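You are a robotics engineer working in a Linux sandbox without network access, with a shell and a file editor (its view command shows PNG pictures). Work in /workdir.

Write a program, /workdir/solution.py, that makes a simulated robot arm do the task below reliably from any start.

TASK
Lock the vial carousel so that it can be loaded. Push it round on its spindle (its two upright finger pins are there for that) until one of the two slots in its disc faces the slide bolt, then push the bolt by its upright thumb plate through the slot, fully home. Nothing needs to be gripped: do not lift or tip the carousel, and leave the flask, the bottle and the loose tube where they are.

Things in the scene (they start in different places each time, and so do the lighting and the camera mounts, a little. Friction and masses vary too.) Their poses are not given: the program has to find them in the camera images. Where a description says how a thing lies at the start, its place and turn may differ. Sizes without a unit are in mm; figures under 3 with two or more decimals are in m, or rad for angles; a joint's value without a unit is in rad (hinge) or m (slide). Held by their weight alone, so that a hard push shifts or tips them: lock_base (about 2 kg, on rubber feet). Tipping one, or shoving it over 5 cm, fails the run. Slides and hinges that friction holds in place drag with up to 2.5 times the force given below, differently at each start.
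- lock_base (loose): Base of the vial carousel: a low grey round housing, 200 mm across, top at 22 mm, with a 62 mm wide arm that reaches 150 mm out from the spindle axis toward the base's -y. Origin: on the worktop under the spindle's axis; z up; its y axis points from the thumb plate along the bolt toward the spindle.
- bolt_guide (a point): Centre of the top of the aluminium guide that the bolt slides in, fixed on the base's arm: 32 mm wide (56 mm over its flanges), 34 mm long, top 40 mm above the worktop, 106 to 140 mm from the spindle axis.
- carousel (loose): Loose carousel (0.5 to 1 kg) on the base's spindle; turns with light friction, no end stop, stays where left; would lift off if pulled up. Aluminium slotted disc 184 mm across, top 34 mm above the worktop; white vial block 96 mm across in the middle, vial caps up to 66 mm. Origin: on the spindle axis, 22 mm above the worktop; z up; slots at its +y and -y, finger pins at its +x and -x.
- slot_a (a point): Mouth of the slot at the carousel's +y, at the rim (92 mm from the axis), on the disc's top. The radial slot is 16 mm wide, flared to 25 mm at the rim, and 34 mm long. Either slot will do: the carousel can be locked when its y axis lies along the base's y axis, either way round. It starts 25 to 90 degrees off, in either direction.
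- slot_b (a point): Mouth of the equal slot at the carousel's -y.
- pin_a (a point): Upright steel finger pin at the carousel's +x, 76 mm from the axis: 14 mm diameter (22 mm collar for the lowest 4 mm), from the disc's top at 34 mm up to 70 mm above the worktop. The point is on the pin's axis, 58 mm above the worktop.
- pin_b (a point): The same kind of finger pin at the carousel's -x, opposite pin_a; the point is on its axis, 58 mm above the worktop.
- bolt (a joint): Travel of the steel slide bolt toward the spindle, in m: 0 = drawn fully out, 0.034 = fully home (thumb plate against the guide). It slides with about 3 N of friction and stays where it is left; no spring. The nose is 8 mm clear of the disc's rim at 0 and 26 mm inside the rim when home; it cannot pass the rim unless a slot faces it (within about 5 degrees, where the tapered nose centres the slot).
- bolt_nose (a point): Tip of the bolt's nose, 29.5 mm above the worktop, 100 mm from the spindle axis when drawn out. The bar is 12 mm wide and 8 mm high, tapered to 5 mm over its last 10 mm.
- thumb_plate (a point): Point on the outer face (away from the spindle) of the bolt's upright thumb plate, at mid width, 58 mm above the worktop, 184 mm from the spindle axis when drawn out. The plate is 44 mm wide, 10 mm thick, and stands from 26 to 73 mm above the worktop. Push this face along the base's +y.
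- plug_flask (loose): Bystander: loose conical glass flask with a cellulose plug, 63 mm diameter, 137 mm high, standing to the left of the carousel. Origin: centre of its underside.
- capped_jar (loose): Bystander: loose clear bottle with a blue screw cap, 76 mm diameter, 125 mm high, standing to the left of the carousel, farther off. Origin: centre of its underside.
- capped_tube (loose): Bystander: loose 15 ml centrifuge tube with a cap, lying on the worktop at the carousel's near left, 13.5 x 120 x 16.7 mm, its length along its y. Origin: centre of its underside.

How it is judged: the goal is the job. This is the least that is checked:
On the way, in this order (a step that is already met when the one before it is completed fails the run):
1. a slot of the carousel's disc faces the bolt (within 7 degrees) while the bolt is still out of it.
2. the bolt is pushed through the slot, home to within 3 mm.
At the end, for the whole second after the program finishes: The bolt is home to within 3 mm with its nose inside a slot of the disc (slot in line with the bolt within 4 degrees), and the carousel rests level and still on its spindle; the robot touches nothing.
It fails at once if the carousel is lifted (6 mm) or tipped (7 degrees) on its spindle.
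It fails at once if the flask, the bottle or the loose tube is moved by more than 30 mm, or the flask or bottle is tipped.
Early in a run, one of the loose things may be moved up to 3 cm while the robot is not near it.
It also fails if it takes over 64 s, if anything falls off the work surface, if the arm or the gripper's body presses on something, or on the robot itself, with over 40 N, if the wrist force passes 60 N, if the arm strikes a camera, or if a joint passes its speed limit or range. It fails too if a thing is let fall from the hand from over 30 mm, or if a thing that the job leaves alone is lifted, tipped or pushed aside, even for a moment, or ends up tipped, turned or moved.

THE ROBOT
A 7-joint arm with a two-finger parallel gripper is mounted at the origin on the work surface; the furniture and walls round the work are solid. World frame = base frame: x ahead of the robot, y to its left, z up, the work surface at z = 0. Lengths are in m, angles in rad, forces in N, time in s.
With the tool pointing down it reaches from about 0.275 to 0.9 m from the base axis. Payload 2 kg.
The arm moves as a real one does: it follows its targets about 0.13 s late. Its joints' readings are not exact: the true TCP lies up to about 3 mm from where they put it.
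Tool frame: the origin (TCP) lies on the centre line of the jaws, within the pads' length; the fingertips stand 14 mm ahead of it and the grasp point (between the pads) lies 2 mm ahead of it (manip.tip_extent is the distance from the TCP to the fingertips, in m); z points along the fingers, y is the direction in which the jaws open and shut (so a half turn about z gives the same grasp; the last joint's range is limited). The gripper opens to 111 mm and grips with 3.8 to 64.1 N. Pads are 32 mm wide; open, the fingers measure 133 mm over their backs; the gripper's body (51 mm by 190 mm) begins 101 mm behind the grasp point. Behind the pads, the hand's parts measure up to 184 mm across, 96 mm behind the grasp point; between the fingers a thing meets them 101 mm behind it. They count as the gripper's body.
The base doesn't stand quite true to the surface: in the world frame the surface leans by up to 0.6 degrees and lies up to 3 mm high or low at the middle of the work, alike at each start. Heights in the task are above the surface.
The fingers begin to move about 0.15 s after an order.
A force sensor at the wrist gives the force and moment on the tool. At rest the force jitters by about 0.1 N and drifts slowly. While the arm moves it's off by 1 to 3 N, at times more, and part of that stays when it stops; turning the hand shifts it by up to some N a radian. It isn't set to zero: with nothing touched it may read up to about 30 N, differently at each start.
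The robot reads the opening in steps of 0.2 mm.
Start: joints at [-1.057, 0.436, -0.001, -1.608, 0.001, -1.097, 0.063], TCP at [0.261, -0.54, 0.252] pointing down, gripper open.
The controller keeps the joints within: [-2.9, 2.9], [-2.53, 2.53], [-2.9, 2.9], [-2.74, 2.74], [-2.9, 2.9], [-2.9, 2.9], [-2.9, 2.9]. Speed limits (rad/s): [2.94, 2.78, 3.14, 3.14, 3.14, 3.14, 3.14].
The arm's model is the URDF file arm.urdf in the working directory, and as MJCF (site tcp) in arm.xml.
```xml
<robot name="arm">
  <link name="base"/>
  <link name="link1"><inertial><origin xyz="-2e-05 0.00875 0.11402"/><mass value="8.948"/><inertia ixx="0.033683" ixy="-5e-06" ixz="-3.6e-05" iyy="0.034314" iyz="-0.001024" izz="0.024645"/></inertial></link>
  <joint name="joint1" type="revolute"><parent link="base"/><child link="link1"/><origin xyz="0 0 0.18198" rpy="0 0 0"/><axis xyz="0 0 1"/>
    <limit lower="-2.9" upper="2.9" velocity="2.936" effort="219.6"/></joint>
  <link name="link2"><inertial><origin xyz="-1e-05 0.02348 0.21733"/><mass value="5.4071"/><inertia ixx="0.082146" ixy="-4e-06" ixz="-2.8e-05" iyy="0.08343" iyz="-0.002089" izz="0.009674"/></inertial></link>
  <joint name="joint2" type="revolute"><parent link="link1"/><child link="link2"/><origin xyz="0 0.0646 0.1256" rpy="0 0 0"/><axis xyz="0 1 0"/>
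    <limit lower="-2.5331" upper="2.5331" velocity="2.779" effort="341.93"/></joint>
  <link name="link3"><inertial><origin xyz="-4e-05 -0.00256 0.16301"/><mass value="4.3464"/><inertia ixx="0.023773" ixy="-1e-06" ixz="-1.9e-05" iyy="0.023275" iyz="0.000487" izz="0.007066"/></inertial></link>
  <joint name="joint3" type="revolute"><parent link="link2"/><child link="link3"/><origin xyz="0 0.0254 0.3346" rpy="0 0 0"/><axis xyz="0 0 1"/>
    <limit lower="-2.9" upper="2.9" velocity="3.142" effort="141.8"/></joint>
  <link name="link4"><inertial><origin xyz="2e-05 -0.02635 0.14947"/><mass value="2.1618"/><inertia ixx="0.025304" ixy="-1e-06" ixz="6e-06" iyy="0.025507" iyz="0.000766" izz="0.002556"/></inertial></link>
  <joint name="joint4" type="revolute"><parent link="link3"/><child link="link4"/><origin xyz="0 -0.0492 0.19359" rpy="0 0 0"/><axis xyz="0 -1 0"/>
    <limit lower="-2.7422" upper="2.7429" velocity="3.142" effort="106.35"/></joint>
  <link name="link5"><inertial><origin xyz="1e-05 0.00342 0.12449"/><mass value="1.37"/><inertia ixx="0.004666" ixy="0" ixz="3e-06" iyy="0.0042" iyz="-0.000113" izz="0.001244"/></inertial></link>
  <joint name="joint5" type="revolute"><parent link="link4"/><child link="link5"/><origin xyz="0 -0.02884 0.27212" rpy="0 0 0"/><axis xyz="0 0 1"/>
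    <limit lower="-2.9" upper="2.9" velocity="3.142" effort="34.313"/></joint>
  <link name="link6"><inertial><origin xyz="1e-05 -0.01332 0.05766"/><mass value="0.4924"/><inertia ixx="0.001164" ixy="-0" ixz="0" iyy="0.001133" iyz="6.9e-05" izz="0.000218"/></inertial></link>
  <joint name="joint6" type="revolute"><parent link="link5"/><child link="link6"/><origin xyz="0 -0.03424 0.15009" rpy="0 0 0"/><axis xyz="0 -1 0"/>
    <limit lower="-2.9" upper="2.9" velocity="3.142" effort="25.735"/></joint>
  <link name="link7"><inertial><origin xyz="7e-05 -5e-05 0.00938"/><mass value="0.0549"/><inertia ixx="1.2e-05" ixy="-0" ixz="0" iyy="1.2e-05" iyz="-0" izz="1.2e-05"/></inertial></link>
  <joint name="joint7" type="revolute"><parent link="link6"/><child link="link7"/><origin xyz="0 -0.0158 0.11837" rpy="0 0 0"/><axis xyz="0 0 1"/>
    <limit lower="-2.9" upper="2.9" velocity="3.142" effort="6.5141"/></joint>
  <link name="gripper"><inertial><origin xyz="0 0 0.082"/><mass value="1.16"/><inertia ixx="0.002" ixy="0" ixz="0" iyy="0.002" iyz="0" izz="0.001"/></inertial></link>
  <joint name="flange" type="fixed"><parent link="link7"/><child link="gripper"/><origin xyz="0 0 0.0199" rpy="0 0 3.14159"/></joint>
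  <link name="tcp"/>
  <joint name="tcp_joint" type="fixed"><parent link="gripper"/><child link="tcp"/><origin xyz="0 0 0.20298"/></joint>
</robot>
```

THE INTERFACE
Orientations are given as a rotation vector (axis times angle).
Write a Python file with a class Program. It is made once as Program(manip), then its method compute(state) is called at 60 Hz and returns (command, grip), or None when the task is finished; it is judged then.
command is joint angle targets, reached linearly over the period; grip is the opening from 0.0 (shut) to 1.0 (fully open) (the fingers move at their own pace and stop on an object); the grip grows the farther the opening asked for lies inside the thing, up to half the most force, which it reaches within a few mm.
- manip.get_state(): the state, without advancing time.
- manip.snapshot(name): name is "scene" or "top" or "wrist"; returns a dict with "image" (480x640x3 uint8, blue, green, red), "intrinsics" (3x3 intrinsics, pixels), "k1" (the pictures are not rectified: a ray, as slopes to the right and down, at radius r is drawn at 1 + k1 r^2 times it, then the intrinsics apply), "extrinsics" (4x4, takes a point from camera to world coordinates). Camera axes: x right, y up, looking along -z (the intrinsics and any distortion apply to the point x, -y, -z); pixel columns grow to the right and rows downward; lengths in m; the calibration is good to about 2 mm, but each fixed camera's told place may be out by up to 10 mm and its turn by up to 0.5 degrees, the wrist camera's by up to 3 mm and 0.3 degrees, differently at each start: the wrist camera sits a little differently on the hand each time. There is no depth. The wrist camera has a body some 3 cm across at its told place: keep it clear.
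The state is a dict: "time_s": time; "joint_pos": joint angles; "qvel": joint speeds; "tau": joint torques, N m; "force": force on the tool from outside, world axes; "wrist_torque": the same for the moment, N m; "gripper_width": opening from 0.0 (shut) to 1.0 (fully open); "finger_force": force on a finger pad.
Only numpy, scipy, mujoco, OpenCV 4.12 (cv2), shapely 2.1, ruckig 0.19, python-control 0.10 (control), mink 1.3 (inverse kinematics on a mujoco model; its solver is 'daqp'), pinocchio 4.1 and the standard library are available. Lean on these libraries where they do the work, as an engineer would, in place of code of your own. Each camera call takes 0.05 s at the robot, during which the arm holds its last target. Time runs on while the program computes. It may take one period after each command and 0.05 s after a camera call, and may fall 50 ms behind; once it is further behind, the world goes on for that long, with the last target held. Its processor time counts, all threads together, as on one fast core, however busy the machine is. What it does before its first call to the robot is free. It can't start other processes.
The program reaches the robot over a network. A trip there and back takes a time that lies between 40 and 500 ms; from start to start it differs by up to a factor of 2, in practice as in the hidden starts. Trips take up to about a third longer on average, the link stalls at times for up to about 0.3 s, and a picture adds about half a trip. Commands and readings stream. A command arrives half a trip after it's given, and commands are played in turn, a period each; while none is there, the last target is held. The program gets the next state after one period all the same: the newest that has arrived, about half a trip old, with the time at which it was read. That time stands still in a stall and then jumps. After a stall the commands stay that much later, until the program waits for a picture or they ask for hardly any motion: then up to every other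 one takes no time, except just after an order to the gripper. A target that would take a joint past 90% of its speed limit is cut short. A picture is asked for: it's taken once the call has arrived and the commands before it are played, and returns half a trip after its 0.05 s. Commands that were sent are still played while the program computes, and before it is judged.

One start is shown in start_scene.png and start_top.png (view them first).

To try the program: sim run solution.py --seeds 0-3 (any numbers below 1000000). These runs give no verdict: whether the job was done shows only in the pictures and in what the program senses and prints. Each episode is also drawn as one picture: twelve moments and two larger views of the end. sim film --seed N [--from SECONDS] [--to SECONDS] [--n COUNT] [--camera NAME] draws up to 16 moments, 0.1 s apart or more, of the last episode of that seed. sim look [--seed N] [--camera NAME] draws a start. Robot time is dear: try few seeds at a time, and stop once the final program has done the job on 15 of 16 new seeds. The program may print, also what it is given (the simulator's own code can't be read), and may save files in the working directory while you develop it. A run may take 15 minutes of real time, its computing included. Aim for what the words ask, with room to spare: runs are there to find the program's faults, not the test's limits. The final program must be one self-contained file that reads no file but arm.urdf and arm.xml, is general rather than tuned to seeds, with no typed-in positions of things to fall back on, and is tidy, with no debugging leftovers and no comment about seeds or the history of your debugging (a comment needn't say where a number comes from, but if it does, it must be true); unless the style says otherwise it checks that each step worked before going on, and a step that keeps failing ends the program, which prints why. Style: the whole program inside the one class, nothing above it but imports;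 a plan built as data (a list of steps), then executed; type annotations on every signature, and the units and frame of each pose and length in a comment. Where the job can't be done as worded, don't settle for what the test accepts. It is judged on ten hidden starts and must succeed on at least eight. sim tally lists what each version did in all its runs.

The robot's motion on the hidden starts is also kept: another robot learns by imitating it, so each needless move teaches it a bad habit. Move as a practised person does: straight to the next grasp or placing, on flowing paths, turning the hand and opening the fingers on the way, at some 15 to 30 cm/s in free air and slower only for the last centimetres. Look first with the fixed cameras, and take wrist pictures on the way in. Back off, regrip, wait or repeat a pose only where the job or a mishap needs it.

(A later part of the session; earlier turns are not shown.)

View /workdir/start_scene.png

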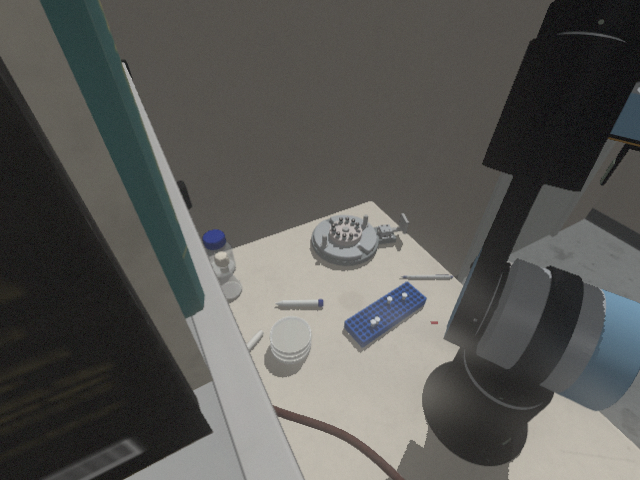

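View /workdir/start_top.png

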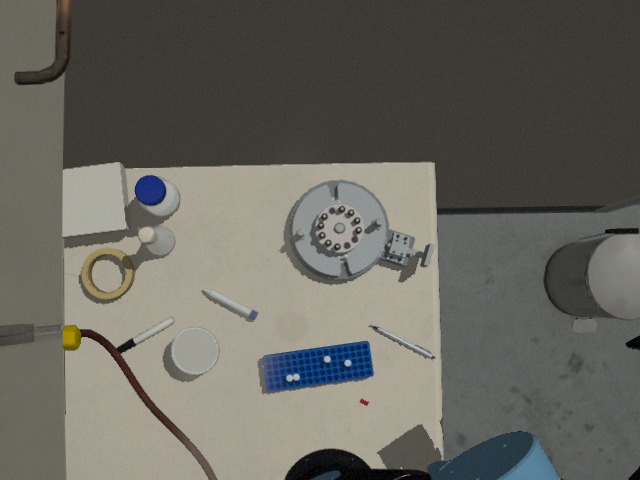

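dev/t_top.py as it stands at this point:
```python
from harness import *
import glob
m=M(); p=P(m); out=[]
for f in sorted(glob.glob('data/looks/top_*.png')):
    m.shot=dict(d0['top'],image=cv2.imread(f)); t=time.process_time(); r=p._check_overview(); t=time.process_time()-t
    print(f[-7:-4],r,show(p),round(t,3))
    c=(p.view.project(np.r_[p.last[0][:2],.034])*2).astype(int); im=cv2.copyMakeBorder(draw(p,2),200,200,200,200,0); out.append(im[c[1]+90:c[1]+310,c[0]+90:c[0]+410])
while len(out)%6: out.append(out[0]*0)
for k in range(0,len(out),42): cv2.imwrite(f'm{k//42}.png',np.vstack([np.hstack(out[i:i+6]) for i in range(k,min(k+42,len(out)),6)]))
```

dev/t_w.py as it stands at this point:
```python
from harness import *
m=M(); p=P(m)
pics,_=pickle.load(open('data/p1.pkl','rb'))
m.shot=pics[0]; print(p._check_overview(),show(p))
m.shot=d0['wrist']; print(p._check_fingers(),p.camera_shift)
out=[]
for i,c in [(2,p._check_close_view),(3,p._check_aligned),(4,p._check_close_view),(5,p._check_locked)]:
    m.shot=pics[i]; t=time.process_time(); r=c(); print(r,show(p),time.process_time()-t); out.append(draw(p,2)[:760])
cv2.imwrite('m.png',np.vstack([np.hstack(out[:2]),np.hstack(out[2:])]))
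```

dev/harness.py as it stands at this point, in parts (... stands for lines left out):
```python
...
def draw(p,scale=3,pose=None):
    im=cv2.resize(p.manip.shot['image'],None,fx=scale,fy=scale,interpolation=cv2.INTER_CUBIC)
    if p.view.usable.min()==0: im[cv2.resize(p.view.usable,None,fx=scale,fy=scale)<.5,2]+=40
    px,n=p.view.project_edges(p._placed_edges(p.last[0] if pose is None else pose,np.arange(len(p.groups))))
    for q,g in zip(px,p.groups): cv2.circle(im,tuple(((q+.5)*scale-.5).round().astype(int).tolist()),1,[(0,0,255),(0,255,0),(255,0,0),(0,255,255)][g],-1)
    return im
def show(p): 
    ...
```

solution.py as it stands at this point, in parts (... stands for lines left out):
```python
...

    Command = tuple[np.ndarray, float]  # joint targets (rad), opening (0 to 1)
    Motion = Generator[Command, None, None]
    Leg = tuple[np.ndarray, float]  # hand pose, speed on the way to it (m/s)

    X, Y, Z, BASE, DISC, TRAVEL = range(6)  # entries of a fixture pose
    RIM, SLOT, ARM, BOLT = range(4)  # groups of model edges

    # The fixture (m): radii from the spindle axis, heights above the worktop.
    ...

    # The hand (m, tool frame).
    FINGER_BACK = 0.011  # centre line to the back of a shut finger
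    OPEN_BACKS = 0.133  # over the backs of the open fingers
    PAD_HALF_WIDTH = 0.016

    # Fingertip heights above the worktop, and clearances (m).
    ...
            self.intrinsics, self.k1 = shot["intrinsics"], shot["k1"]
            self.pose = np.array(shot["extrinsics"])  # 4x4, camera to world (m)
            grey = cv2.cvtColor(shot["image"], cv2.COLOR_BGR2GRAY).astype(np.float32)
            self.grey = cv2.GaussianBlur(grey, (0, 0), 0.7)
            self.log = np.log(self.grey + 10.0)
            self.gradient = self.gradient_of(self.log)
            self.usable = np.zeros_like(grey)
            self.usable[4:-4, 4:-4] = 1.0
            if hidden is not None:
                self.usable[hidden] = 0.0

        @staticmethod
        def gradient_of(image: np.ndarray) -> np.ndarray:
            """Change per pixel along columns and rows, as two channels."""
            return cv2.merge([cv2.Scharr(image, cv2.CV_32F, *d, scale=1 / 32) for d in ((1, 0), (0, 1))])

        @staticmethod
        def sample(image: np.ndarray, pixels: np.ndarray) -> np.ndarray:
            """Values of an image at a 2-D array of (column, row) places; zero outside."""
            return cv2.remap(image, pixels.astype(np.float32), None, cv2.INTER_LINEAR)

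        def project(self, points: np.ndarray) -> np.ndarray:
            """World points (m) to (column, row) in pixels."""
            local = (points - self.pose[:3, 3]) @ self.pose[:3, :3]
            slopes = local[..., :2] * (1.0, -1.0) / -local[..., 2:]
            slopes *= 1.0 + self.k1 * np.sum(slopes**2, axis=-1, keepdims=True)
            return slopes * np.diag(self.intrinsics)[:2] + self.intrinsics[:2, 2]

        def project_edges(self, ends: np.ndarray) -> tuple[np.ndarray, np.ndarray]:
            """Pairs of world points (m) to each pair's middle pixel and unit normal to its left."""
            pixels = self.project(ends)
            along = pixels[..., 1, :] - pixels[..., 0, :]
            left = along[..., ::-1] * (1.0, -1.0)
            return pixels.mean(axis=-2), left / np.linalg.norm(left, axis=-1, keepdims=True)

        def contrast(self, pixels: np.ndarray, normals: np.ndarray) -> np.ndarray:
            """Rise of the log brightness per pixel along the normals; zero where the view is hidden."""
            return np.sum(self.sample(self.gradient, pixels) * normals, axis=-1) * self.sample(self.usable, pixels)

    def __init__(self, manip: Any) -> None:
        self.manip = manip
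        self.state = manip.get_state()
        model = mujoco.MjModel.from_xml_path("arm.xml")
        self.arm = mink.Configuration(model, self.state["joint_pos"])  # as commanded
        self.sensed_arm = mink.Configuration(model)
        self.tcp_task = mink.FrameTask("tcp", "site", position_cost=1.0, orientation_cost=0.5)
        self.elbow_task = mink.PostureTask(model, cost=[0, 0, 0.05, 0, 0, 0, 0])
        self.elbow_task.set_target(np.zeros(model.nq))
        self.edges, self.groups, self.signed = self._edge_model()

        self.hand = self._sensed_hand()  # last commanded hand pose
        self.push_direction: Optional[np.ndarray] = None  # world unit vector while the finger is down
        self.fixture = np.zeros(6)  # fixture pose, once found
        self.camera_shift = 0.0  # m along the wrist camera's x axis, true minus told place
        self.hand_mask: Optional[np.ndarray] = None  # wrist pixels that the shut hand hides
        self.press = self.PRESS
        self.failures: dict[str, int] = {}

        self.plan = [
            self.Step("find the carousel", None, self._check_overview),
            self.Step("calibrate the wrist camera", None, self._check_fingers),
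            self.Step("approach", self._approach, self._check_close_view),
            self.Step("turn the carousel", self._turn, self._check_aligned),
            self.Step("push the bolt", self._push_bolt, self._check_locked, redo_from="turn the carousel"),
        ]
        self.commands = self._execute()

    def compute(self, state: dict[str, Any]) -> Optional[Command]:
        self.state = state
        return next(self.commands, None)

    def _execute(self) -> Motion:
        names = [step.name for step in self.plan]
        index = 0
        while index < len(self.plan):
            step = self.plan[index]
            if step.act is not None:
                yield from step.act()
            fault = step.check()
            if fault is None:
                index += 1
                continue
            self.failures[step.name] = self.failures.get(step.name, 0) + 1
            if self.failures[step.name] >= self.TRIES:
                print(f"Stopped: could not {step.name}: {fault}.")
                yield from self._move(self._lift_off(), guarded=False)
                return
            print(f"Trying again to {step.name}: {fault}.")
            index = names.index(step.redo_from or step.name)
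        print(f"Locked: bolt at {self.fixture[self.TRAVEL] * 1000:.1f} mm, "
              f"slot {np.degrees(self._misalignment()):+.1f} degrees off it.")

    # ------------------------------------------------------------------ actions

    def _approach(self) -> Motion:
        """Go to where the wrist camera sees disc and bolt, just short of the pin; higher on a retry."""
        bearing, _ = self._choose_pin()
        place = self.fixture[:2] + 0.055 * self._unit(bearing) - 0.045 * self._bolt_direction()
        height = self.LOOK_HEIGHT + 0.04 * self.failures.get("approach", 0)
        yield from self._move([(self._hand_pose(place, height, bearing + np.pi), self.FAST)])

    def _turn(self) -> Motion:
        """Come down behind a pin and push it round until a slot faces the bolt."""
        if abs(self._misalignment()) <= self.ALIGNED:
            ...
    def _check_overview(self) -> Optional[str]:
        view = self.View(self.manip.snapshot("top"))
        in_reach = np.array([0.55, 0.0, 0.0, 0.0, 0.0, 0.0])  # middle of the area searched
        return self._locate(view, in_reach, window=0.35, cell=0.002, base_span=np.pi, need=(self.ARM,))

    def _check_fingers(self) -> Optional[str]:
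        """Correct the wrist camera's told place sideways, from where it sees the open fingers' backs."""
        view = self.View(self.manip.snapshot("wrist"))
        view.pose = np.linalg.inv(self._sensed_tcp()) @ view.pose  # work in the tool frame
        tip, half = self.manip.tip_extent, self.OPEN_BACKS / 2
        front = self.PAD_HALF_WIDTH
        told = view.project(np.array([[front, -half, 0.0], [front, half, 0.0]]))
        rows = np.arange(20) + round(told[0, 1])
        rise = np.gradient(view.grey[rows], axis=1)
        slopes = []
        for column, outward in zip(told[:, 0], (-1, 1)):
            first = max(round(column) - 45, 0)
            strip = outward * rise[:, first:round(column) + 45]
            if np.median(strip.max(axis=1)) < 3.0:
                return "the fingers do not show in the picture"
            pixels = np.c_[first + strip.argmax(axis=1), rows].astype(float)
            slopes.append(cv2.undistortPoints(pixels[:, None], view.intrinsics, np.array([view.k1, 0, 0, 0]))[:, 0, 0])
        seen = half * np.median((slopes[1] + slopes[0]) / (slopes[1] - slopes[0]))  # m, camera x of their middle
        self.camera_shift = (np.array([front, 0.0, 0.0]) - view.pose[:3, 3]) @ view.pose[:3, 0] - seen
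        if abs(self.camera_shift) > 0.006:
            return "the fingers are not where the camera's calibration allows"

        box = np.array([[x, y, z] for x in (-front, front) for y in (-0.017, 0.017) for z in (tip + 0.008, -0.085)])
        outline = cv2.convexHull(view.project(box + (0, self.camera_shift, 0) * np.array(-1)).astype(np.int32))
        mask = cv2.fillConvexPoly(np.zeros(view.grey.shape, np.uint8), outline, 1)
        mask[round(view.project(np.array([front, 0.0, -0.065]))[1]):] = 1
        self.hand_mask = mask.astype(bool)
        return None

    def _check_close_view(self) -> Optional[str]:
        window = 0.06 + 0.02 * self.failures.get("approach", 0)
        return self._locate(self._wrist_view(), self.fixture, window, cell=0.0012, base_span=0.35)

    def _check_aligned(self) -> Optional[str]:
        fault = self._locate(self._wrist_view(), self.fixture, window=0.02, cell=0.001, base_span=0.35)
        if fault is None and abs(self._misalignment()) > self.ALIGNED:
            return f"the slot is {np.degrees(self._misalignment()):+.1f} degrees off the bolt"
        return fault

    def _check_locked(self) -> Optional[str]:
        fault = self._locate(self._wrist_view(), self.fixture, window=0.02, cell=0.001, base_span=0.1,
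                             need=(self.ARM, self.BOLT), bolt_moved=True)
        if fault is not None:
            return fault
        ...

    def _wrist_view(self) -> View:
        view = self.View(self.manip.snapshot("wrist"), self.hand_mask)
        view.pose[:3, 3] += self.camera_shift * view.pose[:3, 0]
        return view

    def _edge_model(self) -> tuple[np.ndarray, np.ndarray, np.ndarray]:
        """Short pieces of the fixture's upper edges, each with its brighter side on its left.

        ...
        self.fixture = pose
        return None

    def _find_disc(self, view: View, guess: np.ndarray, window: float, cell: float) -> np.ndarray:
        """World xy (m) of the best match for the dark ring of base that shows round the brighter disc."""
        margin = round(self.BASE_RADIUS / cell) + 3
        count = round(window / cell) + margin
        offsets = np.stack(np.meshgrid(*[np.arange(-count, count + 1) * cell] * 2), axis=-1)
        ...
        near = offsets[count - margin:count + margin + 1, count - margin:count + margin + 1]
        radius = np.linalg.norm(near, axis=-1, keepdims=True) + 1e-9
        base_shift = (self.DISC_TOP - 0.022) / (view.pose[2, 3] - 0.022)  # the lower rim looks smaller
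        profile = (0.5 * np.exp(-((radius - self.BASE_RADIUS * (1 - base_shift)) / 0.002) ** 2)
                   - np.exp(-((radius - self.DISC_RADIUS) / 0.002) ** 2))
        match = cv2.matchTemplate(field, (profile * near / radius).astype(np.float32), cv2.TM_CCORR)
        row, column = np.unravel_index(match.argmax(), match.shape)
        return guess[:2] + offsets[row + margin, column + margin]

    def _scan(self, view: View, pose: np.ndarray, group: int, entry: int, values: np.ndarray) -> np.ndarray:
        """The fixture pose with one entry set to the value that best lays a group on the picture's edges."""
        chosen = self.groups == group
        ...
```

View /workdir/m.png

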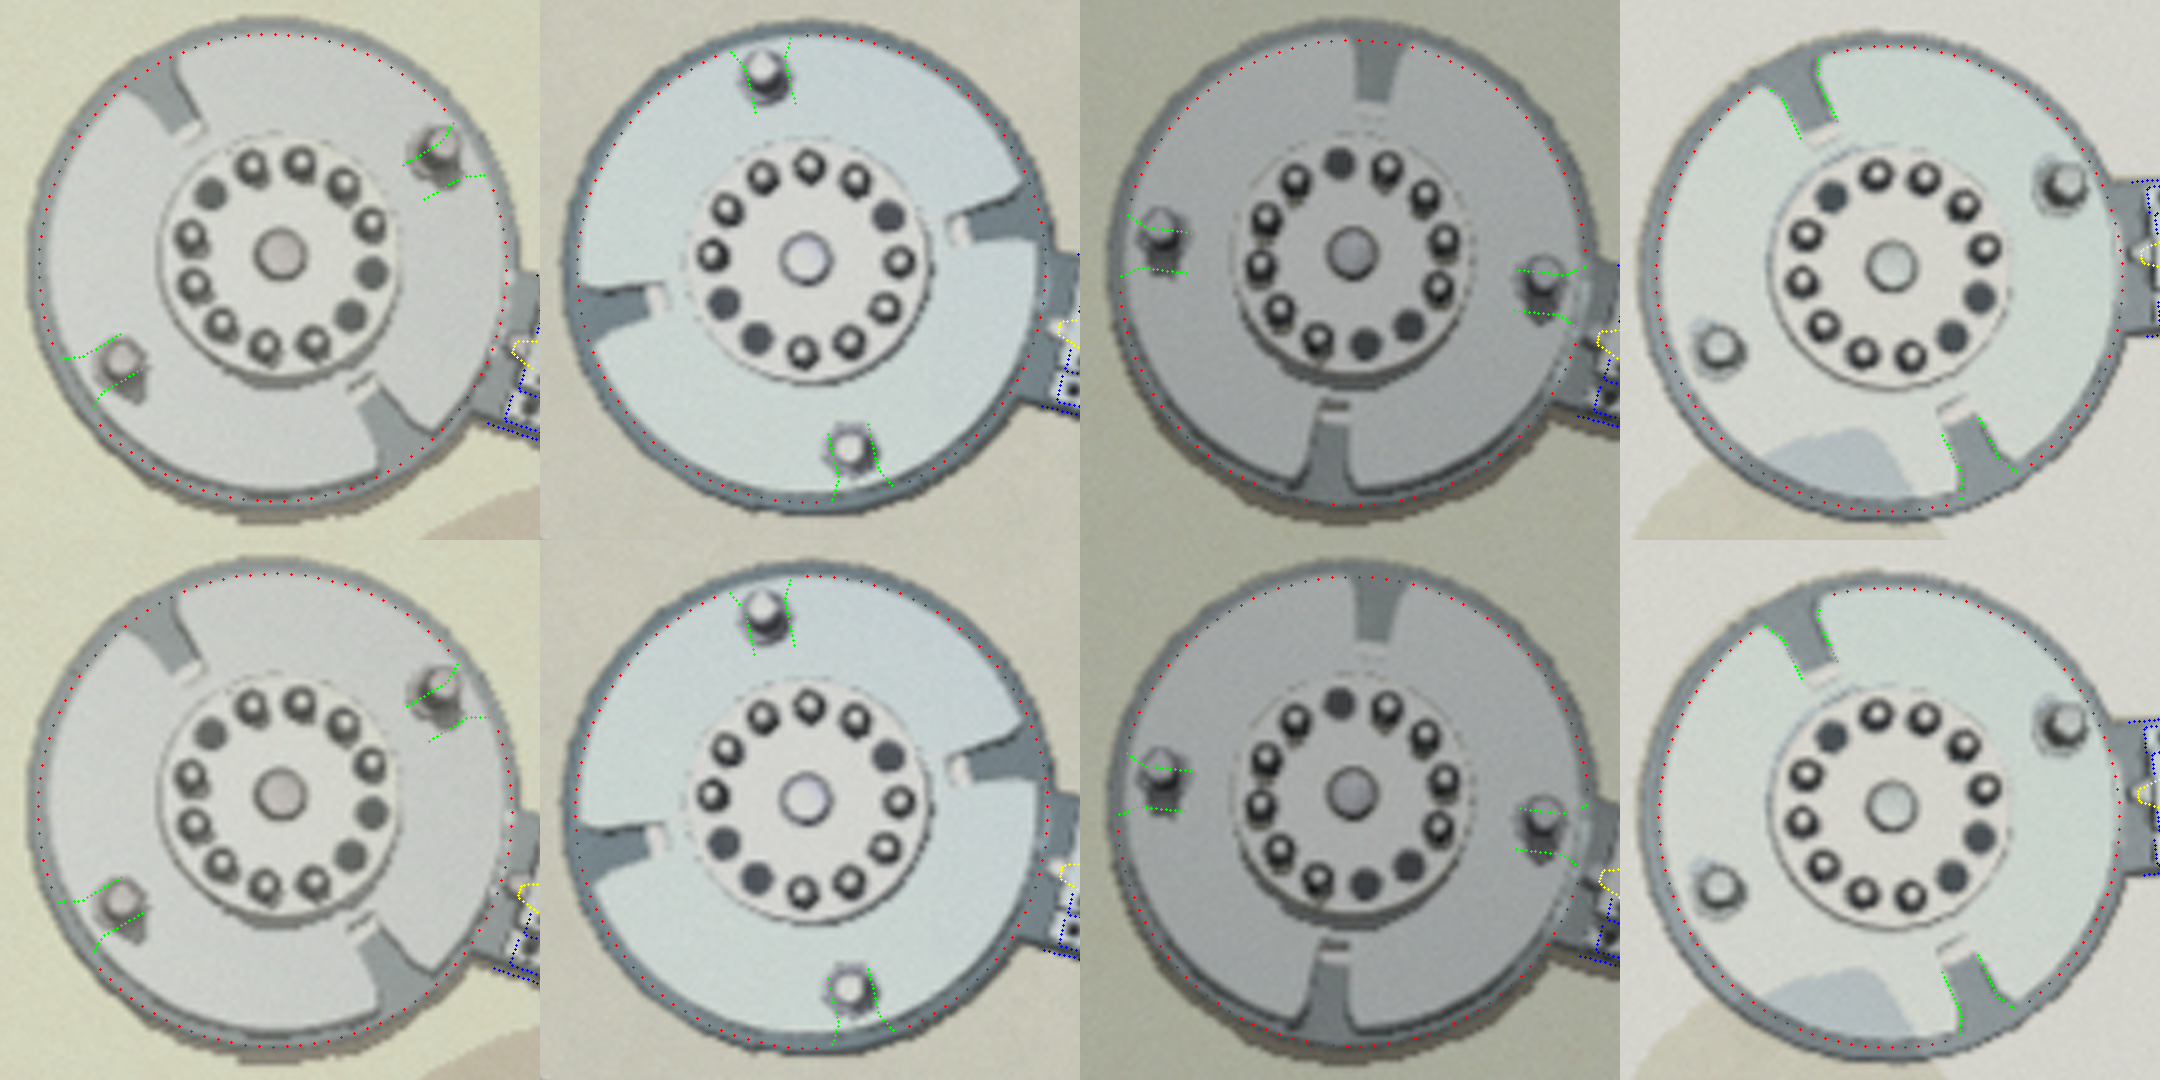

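```bash
cd /workdir; cat > dev/edit1.py <<'E'
s=open('solution.py').read()
def rep(a,b):
    global s
    assert s.count(a)==1,a
    s=s.replace(a,b)
def between(a,b,new):
    global s
    i=s.index(a); j=s.index(b,i) if b else len(s)
    s=s[:i]+new+s[j:]
rep("RIM, SLOT, ARM, BOLT = range(4)  # groups of model edges","RIM, SLOT, MOUTH, PIN, ARM, BOLT = range(6)  # groups of model edges; up to PIN they turn with the disc")
rep("    OPEN_BACKS = 0.133  # over the backs of the open fingers\n","    OPEN_TIP = 0.0648  # centre line to the back of an open finger, at its tip\n    FINGER_TAPER = 0.028  # the back moves out by this share of the distance from the tip\n")
rep("    Leg = tuple[np.ndarray, float]  # hand pose, speed on the way to it (m/s)\n","    Leg = tuple[np.ndarray, float]  # hand pose, speed on the way to it (m/s)\n    Placer = Callable[[np.ndarray], np.ndarray]  # a model's parameters to its edge pieces' end points (m)\n")
between("        def contrast(self","    def __init__(self, manip",'''        def contrast(self, pixels: np.ndarray, normals: np.ndarray) -> np.ndarray:
            """Rise of the log brightness per pixel along the normals; zero where the view is hidden."""
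            return np.sum(self.sample(self.gradient, pixels) * normals, axis=-1) * self.sample(self.usable, pixels)

        def best_of(self, candidates: np.ndarray, place: "Program.Placer", signed: np.ndarray,
                    weights: np.ndarray) -> np.ndarray:
            """The candidate parameters that lay the most of a model on the picture's edges."""
            contrast = self.contrast(*self.project_edges(place(candidates)))
            contrast = np.where(signed, contrast, np.abs(contrast))
            return candidates[np.argmax(contrast / (np.abs(contrast) + 0.03) @ weights)]

        def fit(self, start: np.ndarray, leeway: np.ndarray, place: "Program.Placer", signed: np.ndarray,
                reach: float) -> tuple[np.ndarray, np.ndarray, np.ndarray]:
            """Fit a model's parameters to the picture's edges within reach (pixels) of its own.

            A parameter that does not show is held to its start, loosely by its leeway.
            Also returns which pieces ended on an edge, and which are in view.
            """
            pixels, normals = self.project_edges(place(start))
            steps = np.linspace(-reach, reach, 41)
            contrast = self.contrast(pixels[:, None] + steps[:, None] * normals[:, None], normals[:, None])
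            contrast = np.where(signed[:, None], contrast, np.abs(contrast))
            inner = contrast[:, 1:-1]
            peaks = (inner > 0.012) & (inner >= contrast[:, :-2]) & (inner >= contrast[:, 2:])
            merit = peaks * np.minimum(inner, 0.05) * np.exp(-(steps[1:-1] / reach) ** 2)
            found = peaks.any(axis=1)
            targets = pixels + steps[1:-1][merit.argmax(axis=1), None] * normals

            def misfit(change: np.ndarray) -> np.ndarray:
                middles = self.project(place(start + change * leeway).mean(axis=1))
                return np.r_[np.sum((middles - targets) * normals, axis=1) * found, change]

            result = least_squares(misfit, np.zeros_like(start), loss="cauchy", f_scale=max(reach / 4, 0.5), max_nfev=8)
            on_edge = found & (np.abs(result.fun[:len(found)]) < 1.0)
            return start + result.x * leeway, on_edge, self.sample(self.usable, pixels[None])[0] > 0.5

''')
rep('''            self.grey = cv2.GaussianBlur(grey, (0, 0), 0.7)
            self.log = np.log(self.grey + 10.0)
''','''            self.log = np.log(cv2.GaussianBlur(grey, (0, 0), 0.7) + 10.0)
''')
rep("self.camera_shift = 0.0  # m along the wrist camera's x axis, true minus told place","self.camera_shift = np.zeros(3)  # m, wrist camera's frame: its true minus its told place")
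rep("view.pose[:3, 3] += self.camera_shift * view.pose[:3, 0]","view.pose[:3, 3] += view.pose[:3, :3] @ self.camera_shift")
between("    def _check_fingers","    def _check_close_view",'''    def _check_fingers(self) -> Optional[str]:
        """Correct the wrist camera's told place from where it sees the open fingers' outlines."""
        view = self.View(self.manip.snapshot("wrist"))
        view.pose = np.linalg.inv(self._sensed_tcp()) @ view.pose  # work in the tool frame
        tip, front = self.manip.tip_extent, self.PAD_HALF_WIDTH
        corner = np.array([front, self.OPEN_TIP, tip])
        across_tip = np.linspace(corner - (0, 0.005, 0), corner - (0, 0.001, 0), 13)
        along_back = corner + np.linspace(0.002, 0.04, 21)[:, None] * (0, self.FINGER_TAPER, -1)
        outline = self._mirrored(np.concatenate([self._pieces(across_tip), self._pieces(along_back)]), axis=1)
        signed = np.ones(len(outline), bool)

        def place(shifts: np.ndarray) -> np.ndarray:
            return outline - shifts[..., None, None, :]

        sideways = np.linspace(-0.006, 0.006, 25)
        shift = view.best_of(np.array([(x, y, 0.0) for x in sideways for y in sideways]), place, signed, 1.0 * signed)
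        for reach in (6.0, 3.0, 1.5):
            shift, on_edge, _ = view.fit(shift, np.full(3, 0.003), place, signed, reach)
        if on_edge.mean() < 0.6 or np.abs(shift).max() > 0.008:
            return "cannot make out the fingers"
        self.camera_shift = shift @ view.pose[:3, :3]

        shut = np.array([(x, y, z) for x in (-front, front) for y in (-0.014, 0.014) for z in (tip + 0.005, -0.085)])
        mask = np.zeros(view.log.shape, np.uint8)
        cv2.fillConvexPoly(mask, cv2.convexHull(view.project(shut - shift).astype(np.int32)), 1)
        mask[round(view.project(np.array([front, 0.0, -0.06]) - shift)[1]):] = 1  # the fingers' slides
        self.hand_mask = mask.astype(bool)
        return None

''')
between("    def _edge_model","    def _find_disc",'''    @staticmethod
    def _pieces(points: np.ndarray) -> np.ndarray:
        """A chain of points as pairs of end points."""
        return np.stack([points[:-1], points[1:]], axis=1)

    @staticmethod
    def _mirrored(pieces: np.ndarray, axis: int) -> np.ndarray:
        """Edge pieces and their mirror images along an axis, the brighter side still on the left."""
        return np.concatenate([pieces, pieces[:, ::-1] * np.where(np.arange(3) == axis, -1, 1)])

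    def _edge_model(self) -> tuple[np.ndarray, np.ndarray, np.ndarray]:
        """Short pieces of the fixture's upper edges, each with its brighter side on its left.

        Returns their end points (m; xy in the carousel's or the base's frame, z above the
        worktop), their groups, and whether the brighter side is certain.
        """
        def arc(centre_x: float, radius: float, first: float, last: float, count: int) -> np.ndarray:
            return (centre_x, 0) + radius * self._unit(np.radians(np.linspace(first, last, count + 1))).T

        def line(*corners: tuple[float, float]) -> np.ndarray:
            sides = [np.linspace(a, b, round(np.hypot(*np.subtract(b, a)) / 2), endpoint=False)
                     for a, b in zip(corners, corners[1:])]
            return np.vstack([*sides, corners[-1]])

        # Group, height (mm), side certain, half of the outline (mm, degrees); the rest is its mirror image in x.
        outlines = [
            (self.RIM, 34, True, arc(0, 92, -80, 80, 56)),
            (self.SLOT, 34, True, line((12.5, 91), (8, 83), (8, 65))),
            (self.SLOT, 34, True, line((8, -65), (8, -83), (12.5, -91))),
            (self.MOUTH, 34, True, arc(0, 92, 84, 90, 6)),
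            (self.MOUTH, 34, True, arc(0, 92, -90, -84, 6)),
            (self.PIN, 70, False, arc(76, 6.5, 0, 360, 10)),
            (self.PIN, 38, False, arc(76, 11, 0, 360, 10)),
            (self.ARM, 22, True, line((31, -100), (31, -146))),
            (self.ARM, 26, True, line((17, -140), (28, -140), (28, -106), (17, -106))),
            (self.ARM, 40, False, line((7, -140), (16, -140), (16, -106), (7, -106))),
            (self.BOLT, 33.5, False, line((6, -110), (2.5, -100), (0, -100))),
            (self.BOLT, 73, False, line((0, -183.5), (20, -183.5))),
            (self.BOLT, 73, False, line((20, -174.5), (0, -174.5))),
        ]
        pieces = [self._mirrored(self._pieces(np.insert(points, 2, height, axis=1) / 1000), axis=0)
                  for _, height, _, points in outlines]
        counts = [len(part) for part in pieces]
        return (np.concatenate(pieces), np.repeat([row[0] for row in outlines], counts),
                np.repeat([row[2] for row in outlines], counts))

    def _placer(self, chosen: np.ndarray) -> Placer:
        """Function from fixture poses to the world end points (m) of the chosen model edges."""
        ends, groups = self.edges[chosen], self.groups[chosen, None]

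        def place(fixtures: np.ndarray) -> np.ndarray:
            x, y, z, base, disc, travel = np.moveaxis(fixtures, -1, 0)[..., None, None]
            yaw = np.where(groups <= self.PIN, disc, base)
            across, along = ends[..., 0], ends[..., 1] + travel * (groups == self.BOLT)
            cos, sin = np.cos(yaw), np.sin(yaw)
            return np.stack([x + cos * across - sin * along, y + sin * across + cos * along, z + ends[..., 2]], axis=-1)

        return place

    def _locate(self, view: View, guess: np.ndarray, window: float, cell: float, disc_span: float,
                base_span: float, need: tuple[int, ...] = ()) -> Optional[str]:
        """Update the fixture pose from a picture, or say why not.

        The spindle is sought within window (m) of the guess on a grid of cell (m), and the yaws
        within their spans (rad). The rim, the slots and the groups in need must be made out.
        """
        pose = guess.copy()
        pose[:2] = self._find_disc(view, guess, window, cell)
        pose, _ = self._refine(view, pose, (self.RIM,), (0.007, 0.003))
        pose = self._scan(view, pose, (self.SLOT, self.MOUTH, self.PIN), self.DISC,
                          pose[self.DISC] + np.linspace(-disc_span, disc_span, 300))
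        pose = self._scan(view, pose, (self.ARM,), self.BASE, pose[self.BASE] + np.linspace(-base_span, base_span, 300))
        groups = (self.RIM, self.SLOT, self.ARM)
        pose, support = self._refine(view, pose, groups, (0.002, 0.001))
        if self.BOLT in need:
            pose = self._scan(view, pose, (self.BOLT,), self.TRAVEL, np.linspace(0.0, self.STROKE + 0.002, 180))
            pose, support = self._refine(view, pose, (*groups, self.BOLT), (0.001,))
        names = {self.RIM: "the disc's rim", self.SLOT: "the slots", self.ARM: "the guide", self.BOLT: "the bolt"}
        for group in (self.RIM, self.SLOT, *need):
            if support[group] < self.SUPPORT:
                return f"cannot make out {names[group]}"
        if support[self.ARM] < self.SUPPORT:
            pose[self.BASE] = guess[self.BASE]
        self.fixture = pose
        return None

''')
between("    def _scan(",None,'''    def _scan(self, view: View, pose: np.ndarray, groups: tuple[int, ...], entry: int,
              values: np.ndarray) -> np.ndarray:
        """The fixture pose with one entry set to its best value; a rim across a slot's mouth counts against it."""
        chosen = np.isin(self.groups, groups)
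        poses = np.tile(pose, (len(values), 1))
        poses[:, entry] = values
        weights = np.where(self.groups[chosen] == self.MOUTH, -1.0, 1.0)
        return view.best_of(poses, self._placer(chosen), self.signed[chosen], weights)

    def _refine(self, view: View, pose: np.ndarray, groups: tuple[int, ...],
                reaches: tuple[float, ...]) -> tuple[np.ndarray, dict[int, float]]:
        """Fit the fixture pose to the picture, once for each reach (m).

        Also returns, for each group, the share of its pieces in view that ended on an edge.
        """
        chosen = np.isin(self.groups, groups)
        leeway = np.array([0.01, 0.01, 0.005, 0.05, 0.05, 0.01])  # m and rad, as in a fixture pose
        scale = view.intrinsics[0, 0] / (view.pose[2, 3] - self.DISC_TOP)  # pixels per m at the disc
        for reach in reaches:
            pose, on_edge, in_view = view.fit(pose, leeway, self._placer(chosen), self.signed[chosen],
                                              max(reach * scale, 1.5))
        members = {group: self.groups[chosen] == group for group in groups}
        return pose, {group: on_edge[its].sum() / max(in_view[its].sum(), 24) for group, its in members.items()}
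''')
rep("    TRIES = 4\n","    SUPPORT = 0.35  # share of a part's model edges that must lie on edges in the picture\n    TRIES = 4\n")
rep("cell=0.002, base_span=np.pi, need=(self.ARM,))","cell=0.002, disc_span=np.pi / 2, base_span=np.pi,\n                            need=(self.ARM,))")
rep("cell=0.0012, base_span=0.35)","cell=0.0015, disc_span=np.pi / 2, base_span=0.35)")
rep("window=0.02, cell=0.001, base_span=0.35)","window=0.02, cell=0.001, disc_span=1.0, base_span=0.35)")
rep("cell=0.001, base_span=0.1,\n                             need=(self.ARM, self.BOLT), bolt_moved=True)","cell=0.001, disc_span=0.3, base_span=0.1,\n                             need=(self.ARM, self.BOLT))")
rep("(1 - base_shift)) / 0.002)","(1 - base_shift)) / 0.003)")
rep("self.DISC_RADIUS) / 0.002)","self.DISC_RADIUS) / 0.003)")
rep("margin = round(self.BASE_RADIUS / cell) + 3","margin = round((self.BASE_RADIUS + 0.005) / cell)")
open('solution.py','w').write(s)
E
python dev/edit1.py
sed -i 's/p._placed_edges(p.last\[0\] if pose is None else pose,np.arange(len(p.groups)))/p._placer(np.arange(len(p.groups)))(p.last[0] if pose is None else pose)/; s/\[(0,0,255),(0,255,0),(255,0,0),(0,255,255)\]/[(0,0,255),(0,255,0),(0,0,0),(255,0,255),(255,0,0),(0,255,255)]/' dev/harness.py
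cat >> dev/t_w.py <<'E'
import glob
for f in sorted(glob.glob('data/looks/wrist_*.png')):
    m.shot=dict(d0['wrist'],image=cv2.imread(f)); print(p._check_fingers(),p.camera_shift*1000)
E
python dev/t_top.py; python dev/t_w.py
```

View /workdir/m0.png

```text
100 None [507.6 -10.7  13.7] base -17.55 disc -58.05 mis -40.50 tr 0.0 {0: 0.74, 1: 0.59, 4: 0.58} 0.095
101 None [550.7 146.  -10.3] base -3.25 disc 67.92 mis 71.16 tr 0.0 {0: 0.78, 1: 0.73, 4: 0.84} 0.093
102 None [550.2 -51.7 -20.7] base -9.83 disc 88.42 mis -81.75 tr 0.0 {0: 0.98, 1: 0.98, 4: 0.72} 0.084
103 None [542.8 -38.3 -29. ] base 4.08 disc -64.48 mis -68.56 tr 0.0 {0: 0.96, 1: 1.0, 4: 0.8} 0.09
104 None [553.  -18.5   1.2] base -15.92 disc 62.65 mis 78.57 tr 0.0 {0: 0.97, 1: 0.98, 4: 0.75} 0.087
105 None [555.6  13.    7.7] base -2.69 disc -88.97 mis -86.28 tr 0.0 {0: 0.78, 1: 0.75, 4: 0.79} 0.089
106 None [543.1  54.1  -8.1] base -7.98 disc 42.21 mis 50.19 tr 0.0 {0: 1.0, 1: 0.98, 4: 0.79} 0.087
107 None [521.3 -51.1 -22.7] base 2.00 disc -24.41 mis -26.42 tr 0.0 {0: 0.99, 1: 1.0, 4: 0.73} 0.084
108 None [556.1  -3.4  -8.4] base -11.76 disc -50.46 mis -38.69 tr 0.0 {0: 1.0, 1: 1.0, 4: 0.79} 0.09
109 None [495.4 150.8  -2.7] base -11.86 disc 78.91 mis -89.23 tr 0.0 {0: 1.0, 1: 1.0, 4: 0.89} 0.087
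110 None [547.4 139.8 -19.2] base -7.35 disc -70.72 mis -63.37 tr 0.0 {0: 1.0, 1: 0.88, 4: 0.82} 0.088
111 None [506.9 -34.6   4.6] base -0.37 disc -29.31 mis -28.94 tr 0.0 {0: 1.0, 1: 0.93, 4: 0.77} 0.084
112 None [496.   81.3 -20.2] base -18.77 disc 40.36 mis 59.13 tr 0.0 {0: 1.0, 1: 1.0, 4: 0.87} 0.083
113 None [528.7  41.1 -39.6] base -4.56 disc 43.10 mis 47.66 tr 0.0 {0: 1.0, 1: 1.0, 4: 0.86} 0.089
114 None [544.4 -20.8 -20. ] base -0.54 disc -88.91 mis -88.37 tr 0.0 {0: 0.99, 1: 0.98, 4: 0.8} 0.092
115 None [536.5 -32.3 -16.1] base 2.88 disc 81.59 mis 78.71 tr 0.0 {0: 0.98, 1: 1.0, 4: 0.81} 0.092
116 None [547.4 114.2  -8.3] base 5.33 disc -78.24 mis -83.57 tr 0.0 {0: 0.98, 1: 1.0, 4: 0.83} 0.087
117 None [515.8  69.7 -28.8] base -11.01 disc 64.85 mis 75.86 tr 0.0 {0: 0.95, 1: 0.98, 4: 0.83} 0.088
118 None [530.    3.6 -35.3] base -15.11 disc -49.25 mis -34.14 tr 0.0 {0: 0.97, 1: 1.0, 4: 0.87} 0.092
119 None [505.4 112.2 -24.2] base -14.98 disc 12.98 mis 27.96 tr 0.0 {0: 1.0, 1: 1.0, 4: 0.89} 0.087
120 None [571.4  83.8 -23.9] base -1.77 disc 72.80 mis 74.57 tr 0.0 {0: 1.0, 1: 1.0, 4: 0.78} 0.086
121 None [538.9  -4.7 -41.1] base -3.32 disc 72.30 mis 75.62 tr 0.0 {0: 1.0, 1: 1.0, 4: 0.88} 0.09
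122 None [562.6 -12.9 -14.6] base -13.65 disc 22.24 mis 35.89 tr 0.0 {0: 1.0, 1: 0.98, 4: 0.77} 0.086
123 None [534.4  77.  -15.6] base -15.83 disc 45.19 mis 61.02 tr 0.0 {0: 1.0, 1: 1.0, 4: 0.82} 0.084
124 None [510.7   2.3   4. ] base 3.03 disc -76.68 mis -79.71 tr 0.0 {0: 0.68, 1: 0.82, 4: 0.76} 0.092
125 None [540.  -16.6 -17.7] base -16.21 disc -58.00 mis -41.79 tr 0.0 {0: 0.97, 1: 0.98, 4: 0.82} 0.083
126 None [520.4 101.7  -6.9] base 8.71 disc -24.11 mis -32.82 tr 0.0 {0: 1.0, 1: 1.0, 4: 0.81} 0.088
127 None [532.9  14.4 -10. ] base 6.31 disc -43.32 mis -49.62 tr 0.0 {0: 1.0, 1: 1.0, 4: 0.87} 0.088
128 None [522.8  22.  -10.4] base -6.91 disc -52.70 mis -45.79 tr 0.0 {0: 0.94, 1: 0.96, 4: 0.79} 0.09
129 None [507.7 105.7  -5.3] base 3.92 disc 75.56 mis 71.64 tr 0.0 {0: 0.98, 1: 0.98, 4: 0.78} 0.086
130 None [573.3 -22.7 -26.9] base -7.48 disc 83.92 mis -88.60 tr 0.0 {0: 0.98, 1: 1.0, 4: 0.71} 0.091
131 None [539.5  60.3  12.8] base -15.10 disc 83.11 mis -81.79 tr 0.0 {0: 0.81, 1: 0.75, 4: 0.56} 0.09
132 None [507.9 100.  -22.5] base 3.48 disc -29.49 mis -32.97 tr 0.0 {0: 0.9, 1: 0.98, 4: 0.86} 0.09
133 None [553.6  43.5 -27.3] base -2.53 disc -44.15 mis -41.63 tr 0.0 {0: 0.98, 1: 0.98, 4: 0.82} 0.088
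134 None [504.6 -41.4  -1.4] base 2.58 disc -66.72 mis -69.30 tr 0.0 {0: 0.97, 1: 1.0, 4: 0.77} 0.091
135 None [574.7  98.3 -33.2] base 6.73 disc -82.38 mis -89.11 tr 0.0 {0: 1.0, 1: 0.98, 4: 0.81} 0.09
136 None [525.5  59.7 -34.6] base -11.42 disc 41.87 mis 53.29 tr 0.0 {0: 1.0, 1: 1.0, 4: 0.87} 0.091
137 None [533.7 130.3  -9.5] base -1.48 disc 68.73 mis 70.21 tr 0.0 {0: 1.0, 1: 1.0, 4: 0.89} 0.091
138 None [532.6 159.6 -22.1] base 6.16 disc 53.59 mis 47.43 tr 0.0 {0: 1.0, 1: 0.98, 4: 0.83} 0.091
139 None [519.8  57.2 -22.2] base -19.60 disc 35.49 mis 55.08 tr 0.0 {0: 1.0, 1: 0.98, 4: 0.82} 0.092
None [534.1 -43.3  -9.5] base -20.17 disc -80.29 mis -60.12 tr 0.0 {0: 0.99, 1: 0.96, 4: 0.82}
None [-0.0004  0.0033  0.0003]
None [531.7 -40.2  -3.2] base -19.04 disc -79.36 mis -60.32 tr 0.0 {0: 0.93, 1: 0.76, 4: 0.83} 0.06301828099999995
the slot is -60.1 degrees off the bolt [531.5 -40.7  -2.8] base -19.18 disc -79.25 mis -60.08 tr 0.0 {0: 0.77, 1: 0.75, 4: 0.72} 0.06917939299999998
None [529.6 -40.8  -3.7] base -19.05 disc -79.49 mis -60.43 tr 0.0 {0: 0.95, 1: 0.64, 4: 0.98} 0.05958933500000008
cannot make out the slots [530.1 -40.6  -4.4] base -19.17 disc -81.21 mis -62.04 tr 1.5 {0: 0.89, 1: 0.04, 4: 0.62, 5: 0.42} 0.080322491
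None [0.7839 2.9602 0.7579]
None [ 0.0363  3.2618 -0.6071]
None [ 0.7082 -0.1573  1.9763]
None [-0.9026  2.5244  0.6928]
None [ 1.0452  2.8255 -0.0863]
None [-2.2897  1.064   0.4587]
None [ 0.2155  1.2444 -0.9902]
None [-0.3288  1.1025  1.9783]
None [0.842  2.67   2.4344]
None [-2.1211  0.8186 -1.0183]
None [ 0.485   3.4652 -0.9557]
None [-0.4337  1.8686  2.3118]
```

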